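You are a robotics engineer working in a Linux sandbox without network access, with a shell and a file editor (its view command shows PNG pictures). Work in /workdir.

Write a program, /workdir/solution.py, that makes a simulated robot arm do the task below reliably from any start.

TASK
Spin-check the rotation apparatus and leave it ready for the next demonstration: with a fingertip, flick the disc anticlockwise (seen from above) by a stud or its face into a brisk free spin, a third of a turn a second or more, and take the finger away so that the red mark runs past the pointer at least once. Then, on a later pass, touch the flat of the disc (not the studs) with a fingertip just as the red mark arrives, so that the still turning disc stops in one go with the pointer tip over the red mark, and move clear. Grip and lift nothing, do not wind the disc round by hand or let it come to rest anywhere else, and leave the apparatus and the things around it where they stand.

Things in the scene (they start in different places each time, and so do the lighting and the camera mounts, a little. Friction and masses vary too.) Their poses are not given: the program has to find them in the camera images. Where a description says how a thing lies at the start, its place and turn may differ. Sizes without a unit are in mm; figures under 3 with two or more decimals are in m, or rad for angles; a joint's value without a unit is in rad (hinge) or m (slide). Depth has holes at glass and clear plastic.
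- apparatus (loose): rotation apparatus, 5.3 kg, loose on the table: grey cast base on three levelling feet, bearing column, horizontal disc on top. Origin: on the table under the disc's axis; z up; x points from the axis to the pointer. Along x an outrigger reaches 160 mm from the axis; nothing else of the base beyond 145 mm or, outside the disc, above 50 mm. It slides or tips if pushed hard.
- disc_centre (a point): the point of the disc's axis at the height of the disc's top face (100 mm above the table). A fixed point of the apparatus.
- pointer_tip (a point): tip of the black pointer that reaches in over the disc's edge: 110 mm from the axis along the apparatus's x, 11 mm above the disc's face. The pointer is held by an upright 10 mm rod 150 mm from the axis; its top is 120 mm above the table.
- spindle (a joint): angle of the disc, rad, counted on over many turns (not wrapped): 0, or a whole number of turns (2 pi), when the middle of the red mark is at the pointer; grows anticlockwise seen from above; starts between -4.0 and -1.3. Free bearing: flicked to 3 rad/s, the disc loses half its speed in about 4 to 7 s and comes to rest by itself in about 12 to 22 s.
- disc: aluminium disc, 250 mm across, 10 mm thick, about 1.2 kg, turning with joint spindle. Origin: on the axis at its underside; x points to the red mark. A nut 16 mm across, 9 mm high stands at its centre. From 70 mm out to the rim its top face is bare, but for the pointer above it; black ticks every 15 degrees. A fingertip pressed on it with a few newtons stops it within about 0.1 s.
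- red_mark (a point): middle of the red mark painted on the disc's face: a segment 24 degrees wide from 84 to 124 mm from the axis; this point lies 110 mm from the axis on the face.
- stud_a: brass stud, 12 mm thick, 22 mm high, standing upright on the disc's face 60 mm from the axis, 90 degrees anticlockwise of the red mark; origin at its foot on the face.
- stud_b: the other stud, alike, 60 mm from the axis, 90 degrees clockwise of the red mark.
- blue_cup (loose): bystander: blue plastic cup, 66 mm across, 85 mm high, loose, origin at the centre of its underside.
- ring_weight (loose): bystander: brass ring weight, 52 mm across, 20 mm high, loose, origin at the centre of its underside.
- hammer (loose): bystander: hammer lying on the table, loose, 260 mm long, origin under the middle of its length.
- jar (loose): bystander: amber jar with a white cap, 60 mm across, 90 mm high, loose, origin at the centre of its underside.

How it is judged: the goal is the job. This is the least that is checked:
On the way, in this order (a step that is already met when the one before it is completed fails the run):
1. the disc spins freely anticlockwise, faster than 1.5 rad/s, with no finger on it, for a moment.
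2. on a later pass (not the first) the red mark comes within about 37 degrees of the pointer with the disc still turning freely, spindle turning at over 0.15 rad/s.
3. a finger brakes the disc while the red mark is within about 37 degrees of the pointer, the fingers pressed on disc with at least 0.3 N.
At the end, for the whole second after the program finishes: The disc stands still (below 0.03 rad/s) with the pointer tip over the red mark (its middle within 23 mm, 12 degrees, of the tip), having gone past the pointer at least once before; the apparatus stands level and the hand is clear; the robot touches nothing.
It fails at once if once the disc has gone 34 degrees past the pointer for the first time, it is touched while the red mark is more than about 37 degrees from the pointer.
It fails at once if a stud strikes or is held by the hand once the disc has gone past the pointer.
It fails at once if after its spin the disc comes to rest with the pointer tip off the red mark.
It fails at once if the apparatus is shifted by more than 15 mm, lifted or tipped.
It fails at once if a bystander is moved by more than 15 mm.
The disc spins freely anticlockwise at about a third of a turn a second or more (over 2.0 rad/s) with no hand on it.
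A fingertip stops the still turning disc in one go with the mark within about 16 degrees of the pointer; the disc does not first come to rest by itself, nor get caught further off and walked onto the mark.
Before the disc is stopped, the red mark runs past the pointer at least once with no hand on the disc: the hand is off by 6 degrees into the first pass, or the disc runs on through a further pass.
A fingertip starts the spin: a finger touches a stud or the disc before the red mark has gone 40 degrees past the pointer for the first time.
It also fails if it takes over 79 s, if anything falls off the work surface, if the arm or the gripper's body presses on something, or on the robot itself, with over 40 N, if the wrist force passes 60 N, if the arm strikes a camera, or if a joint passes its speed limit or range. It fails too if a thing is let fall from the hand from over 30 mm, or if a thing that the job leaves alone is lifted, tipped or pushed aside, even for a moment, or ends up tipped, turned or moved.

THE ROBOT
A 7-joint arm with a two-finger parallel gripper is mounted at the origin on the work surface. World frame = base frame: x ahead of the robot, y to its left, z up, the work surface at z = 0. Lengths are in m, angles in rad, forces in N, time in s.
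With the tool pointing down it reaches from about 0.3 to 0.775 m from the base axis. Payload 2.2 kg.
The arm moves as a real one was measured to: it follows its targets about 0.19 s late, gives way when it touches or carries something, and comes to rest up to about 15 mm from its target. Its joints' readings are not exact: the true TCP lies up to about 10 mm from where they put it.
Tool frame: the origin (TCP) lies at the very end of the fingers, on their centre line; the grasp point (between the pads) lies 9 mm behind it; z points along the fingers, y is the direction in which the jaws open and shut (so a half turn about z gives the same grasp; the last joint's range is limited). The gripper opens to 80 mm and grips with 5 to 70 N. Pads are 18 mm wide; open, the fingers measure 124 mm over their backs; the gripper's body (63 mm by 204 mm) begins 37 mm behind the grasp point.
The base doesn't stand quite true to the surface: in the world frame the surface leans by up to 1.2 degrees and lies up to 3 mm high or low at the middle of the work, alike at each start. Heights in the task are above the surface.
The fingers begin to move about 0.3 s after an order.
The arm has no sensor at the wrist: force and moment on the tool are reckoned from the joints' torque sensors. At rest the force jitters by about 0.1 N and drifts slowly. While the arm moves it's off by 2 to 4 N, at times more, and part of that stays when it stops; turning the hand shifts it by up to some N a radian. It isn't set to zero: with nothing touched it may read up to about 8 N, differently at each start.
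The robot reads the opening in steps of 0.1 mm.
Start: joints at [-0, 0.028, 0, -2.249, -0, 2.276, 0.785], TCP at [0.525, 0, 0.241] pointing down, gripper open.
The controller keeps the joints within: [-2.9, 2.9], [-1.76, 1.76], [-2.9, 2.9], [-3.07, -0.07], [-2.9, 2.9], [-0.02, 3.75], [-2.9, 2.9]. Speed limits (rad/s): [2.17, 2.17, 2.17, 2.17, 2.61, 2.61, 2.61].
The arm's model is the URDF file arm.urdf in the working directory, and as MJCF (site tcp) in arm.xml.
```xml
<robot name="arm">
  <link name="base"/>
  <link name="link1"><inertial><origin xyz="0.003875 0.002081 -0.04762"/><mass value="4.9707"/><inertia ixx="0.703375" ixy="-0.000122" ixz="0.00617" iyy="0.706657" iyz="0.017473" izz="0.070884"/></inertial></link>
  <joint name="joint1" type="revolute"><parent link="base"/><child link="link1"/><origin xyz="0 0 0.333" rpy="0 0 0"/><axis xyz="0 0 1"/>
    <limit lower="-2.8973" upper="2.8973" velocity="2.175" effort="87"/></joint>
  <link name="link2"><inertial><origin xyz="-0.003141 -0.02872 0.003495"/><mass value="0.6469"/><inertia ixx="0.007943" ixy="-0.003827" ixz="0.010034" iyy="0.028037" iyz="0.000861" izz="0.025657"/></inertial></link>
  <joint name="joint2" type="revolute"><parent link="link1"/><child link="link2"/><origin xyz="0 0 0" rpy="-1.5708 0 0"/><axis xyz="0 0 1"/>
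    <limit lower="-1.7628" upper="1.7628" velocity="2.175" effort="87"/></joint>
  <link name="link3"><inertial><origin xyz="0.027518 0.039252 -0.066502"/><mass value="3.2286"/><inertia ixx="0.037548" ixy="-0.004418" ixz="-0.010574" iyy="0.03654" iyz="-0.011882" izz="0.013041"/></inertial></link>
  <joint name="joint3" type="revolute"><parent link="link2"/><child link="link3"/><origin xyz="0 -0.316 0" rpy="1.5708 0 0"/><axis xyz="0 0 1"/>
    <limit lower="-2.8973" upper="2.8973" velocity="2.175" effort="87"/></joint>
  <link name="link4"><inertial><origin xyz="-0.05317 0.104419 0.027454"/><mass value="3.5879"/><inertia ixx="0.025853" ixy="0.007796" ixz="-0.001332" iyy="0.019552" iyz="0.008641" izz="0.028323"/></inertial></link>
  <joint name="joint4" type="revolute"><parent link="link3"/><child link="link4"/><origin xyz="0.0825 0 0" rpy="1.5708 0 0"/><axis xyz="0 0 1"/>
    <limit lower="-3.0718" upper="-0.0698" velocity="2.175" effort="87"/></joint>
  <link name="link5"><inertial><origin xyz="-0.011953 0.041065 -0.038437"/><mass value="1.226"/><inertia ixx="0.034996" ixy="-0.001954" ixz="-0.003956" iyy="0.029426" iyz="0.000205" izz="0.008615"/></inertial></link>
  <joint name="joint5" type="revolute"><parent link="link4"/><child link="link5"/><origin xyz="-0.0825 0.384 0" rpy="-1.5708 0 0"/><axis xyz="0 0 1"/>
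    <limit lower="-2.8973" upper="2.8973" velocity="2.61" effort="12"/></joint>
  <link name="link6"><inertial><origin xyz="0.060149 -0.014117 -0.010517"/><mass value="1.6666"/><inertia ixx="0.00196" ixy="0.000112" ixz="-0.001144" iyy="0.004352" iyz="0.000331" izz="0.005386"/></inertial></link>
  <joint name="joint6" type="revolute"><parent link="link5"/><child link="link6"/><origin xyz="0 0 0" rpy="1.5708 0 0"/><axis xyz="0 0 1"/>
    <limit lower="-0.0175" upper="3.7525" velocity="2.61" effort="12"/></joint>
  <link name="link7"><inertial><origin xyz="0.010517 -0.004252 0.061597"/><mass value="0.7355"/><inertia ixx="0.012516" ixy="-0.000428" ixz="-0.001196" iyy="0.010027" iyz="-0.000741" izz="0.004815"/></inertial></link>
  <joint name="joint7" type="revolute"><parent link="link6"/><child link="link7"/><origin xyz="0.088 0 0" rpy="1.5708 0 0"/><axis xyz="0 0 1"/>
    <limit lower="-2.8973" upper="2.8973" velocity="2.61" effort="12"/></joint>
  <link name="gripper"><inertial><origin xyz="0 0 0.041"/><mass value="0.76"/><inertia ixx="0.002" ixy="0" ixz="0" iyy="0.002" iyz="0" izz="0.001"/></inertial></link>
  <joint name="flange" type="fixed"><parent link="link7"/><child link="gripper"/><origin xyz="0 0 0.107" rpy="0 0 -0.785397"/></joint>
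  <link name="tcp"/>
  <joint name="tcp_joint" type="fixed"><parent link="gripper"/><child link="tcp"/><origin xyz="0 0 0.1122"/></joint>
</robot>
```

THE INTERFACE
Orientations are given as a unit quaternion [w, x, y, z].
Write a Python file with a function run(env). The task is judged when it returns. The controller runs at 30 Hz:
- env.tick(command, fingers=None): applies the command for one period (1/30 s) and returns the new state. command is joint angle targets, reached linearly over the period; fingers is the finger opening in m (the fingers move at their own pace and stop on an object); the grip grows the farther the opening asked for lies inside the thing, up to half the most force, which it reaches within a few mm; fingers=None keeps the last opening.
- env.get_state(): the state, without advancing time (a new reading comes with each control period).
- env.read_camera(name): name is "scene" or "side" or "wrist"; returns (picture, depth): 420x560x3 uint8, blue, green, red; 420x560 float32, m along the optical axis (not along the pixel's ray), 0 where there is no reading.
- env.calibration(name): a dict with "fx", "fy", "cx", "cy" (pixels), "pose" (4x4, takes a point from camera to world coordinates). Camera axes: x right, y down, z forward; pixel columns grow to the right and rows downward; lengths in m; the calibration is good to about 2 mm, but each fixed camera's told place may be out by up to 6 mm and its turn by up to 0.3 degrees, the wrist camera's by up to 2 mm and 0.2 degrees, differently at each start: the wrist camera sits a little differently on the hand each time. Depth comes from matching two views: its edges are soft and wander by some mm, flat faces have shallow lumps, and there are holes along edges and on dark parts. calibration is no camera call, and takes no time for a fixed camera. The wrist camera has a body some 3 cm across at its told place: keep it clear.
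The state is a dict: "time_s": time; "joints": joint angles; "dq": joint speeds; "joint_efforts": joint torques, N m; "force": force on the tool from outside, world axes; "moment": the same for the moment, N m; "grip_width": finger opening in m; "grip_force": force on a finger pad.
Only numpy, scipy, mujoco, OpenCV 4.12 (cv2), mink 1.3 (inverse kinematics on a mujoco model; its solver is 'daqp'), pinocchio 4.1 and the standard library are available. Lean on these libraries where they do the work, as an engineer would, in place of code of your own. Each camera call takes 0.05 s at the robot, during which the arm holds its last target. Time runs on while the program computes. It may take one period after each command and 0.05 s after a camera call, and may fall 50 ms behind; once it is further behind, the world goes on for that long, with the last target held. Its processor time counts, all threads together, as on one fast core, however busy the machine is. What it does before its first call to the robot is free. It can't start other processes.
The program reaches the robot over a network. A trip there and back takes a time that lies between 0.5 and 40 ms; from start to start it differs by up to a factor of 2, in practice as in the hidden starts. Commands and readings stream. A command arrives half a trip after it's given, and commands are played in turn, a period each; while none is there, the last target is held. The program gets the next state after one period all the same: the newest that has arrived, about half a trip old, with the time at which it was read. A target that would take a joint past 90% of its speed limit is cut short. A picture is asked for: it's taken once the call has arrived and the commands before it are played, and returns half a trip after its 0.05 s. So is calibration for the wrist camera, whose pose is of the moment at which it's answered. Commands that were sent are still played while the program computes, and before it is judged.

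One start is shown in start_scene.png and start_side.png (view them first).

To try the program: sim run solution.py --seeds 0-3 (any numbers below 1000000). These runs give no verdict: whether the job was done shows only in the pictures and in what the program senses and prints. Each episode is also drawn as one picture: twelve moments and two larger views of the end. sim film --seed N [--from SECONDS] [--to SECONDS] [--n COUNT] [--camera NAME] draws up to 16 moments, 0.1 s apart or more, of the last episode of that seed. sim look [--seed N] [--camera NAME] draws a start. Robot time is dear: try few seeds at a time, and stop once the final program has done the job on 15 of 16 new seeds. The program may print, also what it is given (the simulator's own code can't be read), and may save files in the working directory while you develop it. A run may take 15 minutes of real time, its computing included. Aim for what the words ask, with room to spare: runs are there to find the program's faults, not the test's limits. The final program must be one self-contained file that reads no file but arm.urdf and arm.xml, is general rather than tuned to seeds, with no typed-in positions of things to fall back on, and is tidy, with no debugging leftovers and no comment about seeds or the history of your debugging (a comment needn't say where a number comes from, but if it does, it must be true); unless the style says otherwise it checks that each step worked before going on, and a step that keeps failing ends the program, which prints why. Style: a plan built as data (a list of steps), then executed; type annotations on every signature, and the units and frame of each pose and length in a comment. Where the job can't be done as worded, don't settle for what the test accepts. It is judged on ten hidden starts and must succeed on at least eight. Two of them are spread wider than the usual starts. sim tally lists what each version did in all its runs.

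View /workdir/start_scene.png

View /workdir/start_side.png

```bash
cd /workdir; ls -la; cat arm.xml; sim --help; nproc
```

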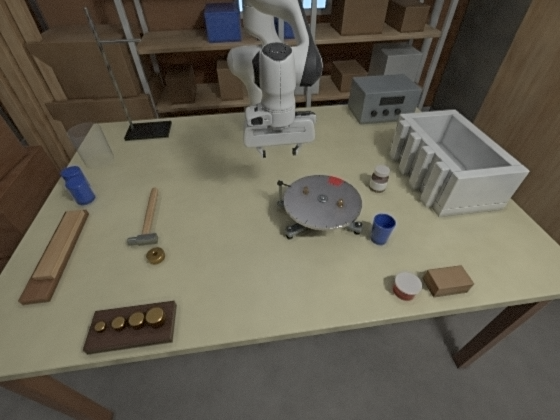

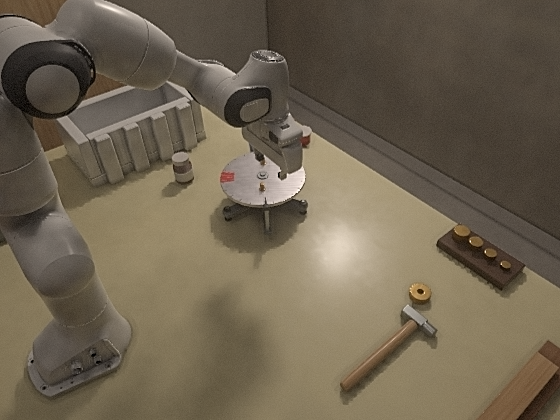

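```text
total 648
drwxr-xr-x  3 agent agent   4096 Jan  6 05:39 .
drwxr-xr-x 23 root  root    4096 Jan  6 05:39 ..
-rw-r--r--  1 agent agent   3571 Jan  1  1970 arm.urdf
-rw-r--r--  1 agent agent   2541 Jan  1  1970 arm.xml
drwxr-xr-x  2 agent agent   4096 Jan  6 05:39 pics
-rw-r--r--  1 agent agent 306852 Jan  1  1970 start_scene.png
-rw-r--r--  1 agent agent 335657 Jan  1  1970 start_side.png
<mujoco model="arm">
  <compiler angle="radian" eulerseq="XYZ"/>
  <worldbody>
    <body name="link1" pos="0 0 0.333" euler="0 0 0">
      <joint name="joint1" axis="0 0 1" range="-2.8973 2.8973" armature="0.254"/>
      <inertial pos="0.003875 0.002081 -0.04762" mass="4.9707" fullinertia="0.703375 0.706657 0.070884 -0.000122 0.00617 0.017473"/>
      <body name="link2" pos="0 0 0" euler="-1.5708 0 0">
        <joint name="joint2" axis="0 0 1" range="-1.7628 1.7628" armature="0.169"/>
        <inertial pos="-0.003141 -0.02872 0.003495" mass="0.6469" fullinertia="0.007943 0.028037 0.025657 -0.003827 0.010034 0.000861"/>
        <body name="link3" pos="0 -0.316 0" euler="1.5708 0 0">
          <joint name="joint3" axis="0 0 1" range="-2.8973 2.8973" armature="0.118"/>
          <inertial pos="0.027518 0.039252 -0.066502" mass="3.2286" fullinertia="0.037548 0.03654 0.013041 -0.004418 -0.010574 -0.011882"/>
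          <body name="link4" pos="0.0825 0 0" euler="1.5708 0 0">
            <joint name="joint4" axis="0 0 1" range="-3.0718 -0.0698" armature="0.106"/>
            <inertial pos="-0.05317 0.104419 0.027454" mass="3.5879" fullinertia="0.025853 0.019552 0.028323 0.007796 -0.001332 0.008641"/>
            <body name="link5" pos="-0.0825 0.384 0" euler="-1.5708 0 0">
              <joint name="joint5" axis="0 0 1" range="-2.8973 2.8973" armature="0.0643"/>
              <inertial pos="-0.011953 0.041065 -0.038437" mass="1.226" fullinertia="0.034996 0.029426 0.008615 -0.001954 -0.003956 0.000205"/>
              <body name="link6" pos="0 0 0" euler="1.5708 0 0">
                <joint name="joint6" axis="0 0 1" range="-0.0175 3.7525" armature="0.0464"/>
                <inertial pos="0.060149 -0.014117 -0.010517" mass="1.6666" fullinertia="0.00196 0.004352 0.005386 0.000112 -0.001144 0.000331"/>
                <body name="link7" pos="0.088 0 0" euler="1.5708 0 0">
                  <joint name="joint7" axis="0 0 1" range="-2.8973 2.8973" armature="0.0324"/>
                  <inertial pos="0.010517 -0.004252 0.061597" mass="0.7355" fullinertia="0.012516 0.010027 0.004815 -0.000428 -0.001196 -0.000741"/>
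                  <body name="gripper" pos="0 0 0.107" euler="0 0 -0.785397">
                    <inertial pos="0 0 0.041" mass="0.76" diaginertia="0.002 0.002 0.001"/>
                    <site name="tcp" pos="0 0 0.1122"/>
                  </body>
                </body>
              </body>
            </body>
          </body>
        </body>
      </body>
    </body>
  </worldbody>
</mujoco>usage: sim [-h] {run,look,film,tally} ...

positional arguments:
  {run,look,film,tally}

options:
  -h, --help            show this help message and exit
4
```

```bash
cd /workdir; for c in run look film tally; do sim $c --help; done; for s in 1 2 3 4; do sim look --seed $s; done; sim look --seed 1 --camera wrist; ls pics; python3 -c "import matplotlib; print(1)"
```

```text
usage: sim run [-h] [--seeds SEEDS] [--film] program

positional arguments:
  program

options:
  -h, --help     show this help message and exit
  --seeds SEEDS
  --film
usage: sim look [-h] [--seed SEED] [--camera CAMERA]

options:
  -h, --help       show this help message and exit
  --seed SEED
  --camera CAMERA
usage: sim film [-h] [--seed SEED] [--from START] [--to STOP] [--n N]
                [--camera CAMERA]

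options:
  -h, --help       show this help message and exit
  --seed SEED
  --from START
  --to STOP
  --n N
  --camera CAMERA
usage: sim tally [-h] [program]

positional arguments:
  program

options:
  -h, --help  show this help message and exit
picture: /workdir/pics/look_1.png
picture: /workdir/pics/look_2.png
picture: /workdir/pics/look_3.png
picture: /workdir/pics/look_4.png
picture: /workdir/pics/look_5.png
look_1.png
look_2.png
look_3.png
look_4.png
look_5.png
Traceback (most recent call last):
  File "<string>", line 1, in <module>
    import matplotlib; print(1)
    ^^^^^^^^^^^^^^^^^
ModuleNotFoundError: No module named 'matplotlib'
```

View /workdir/pics/look_1.png

View /workdir/pics/look_2.png

View /workdir/pics/look_3.png

View /workdir/pics/look_4.png

View /workdir/pics/look_5.png

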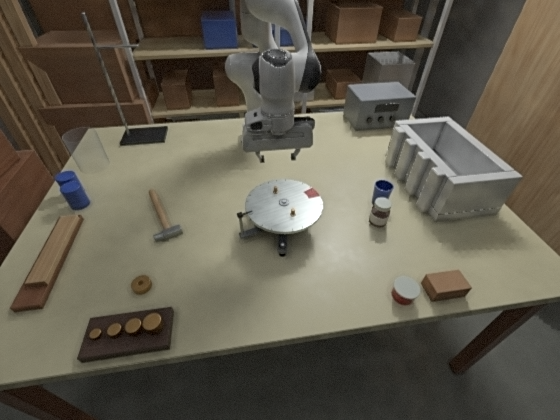

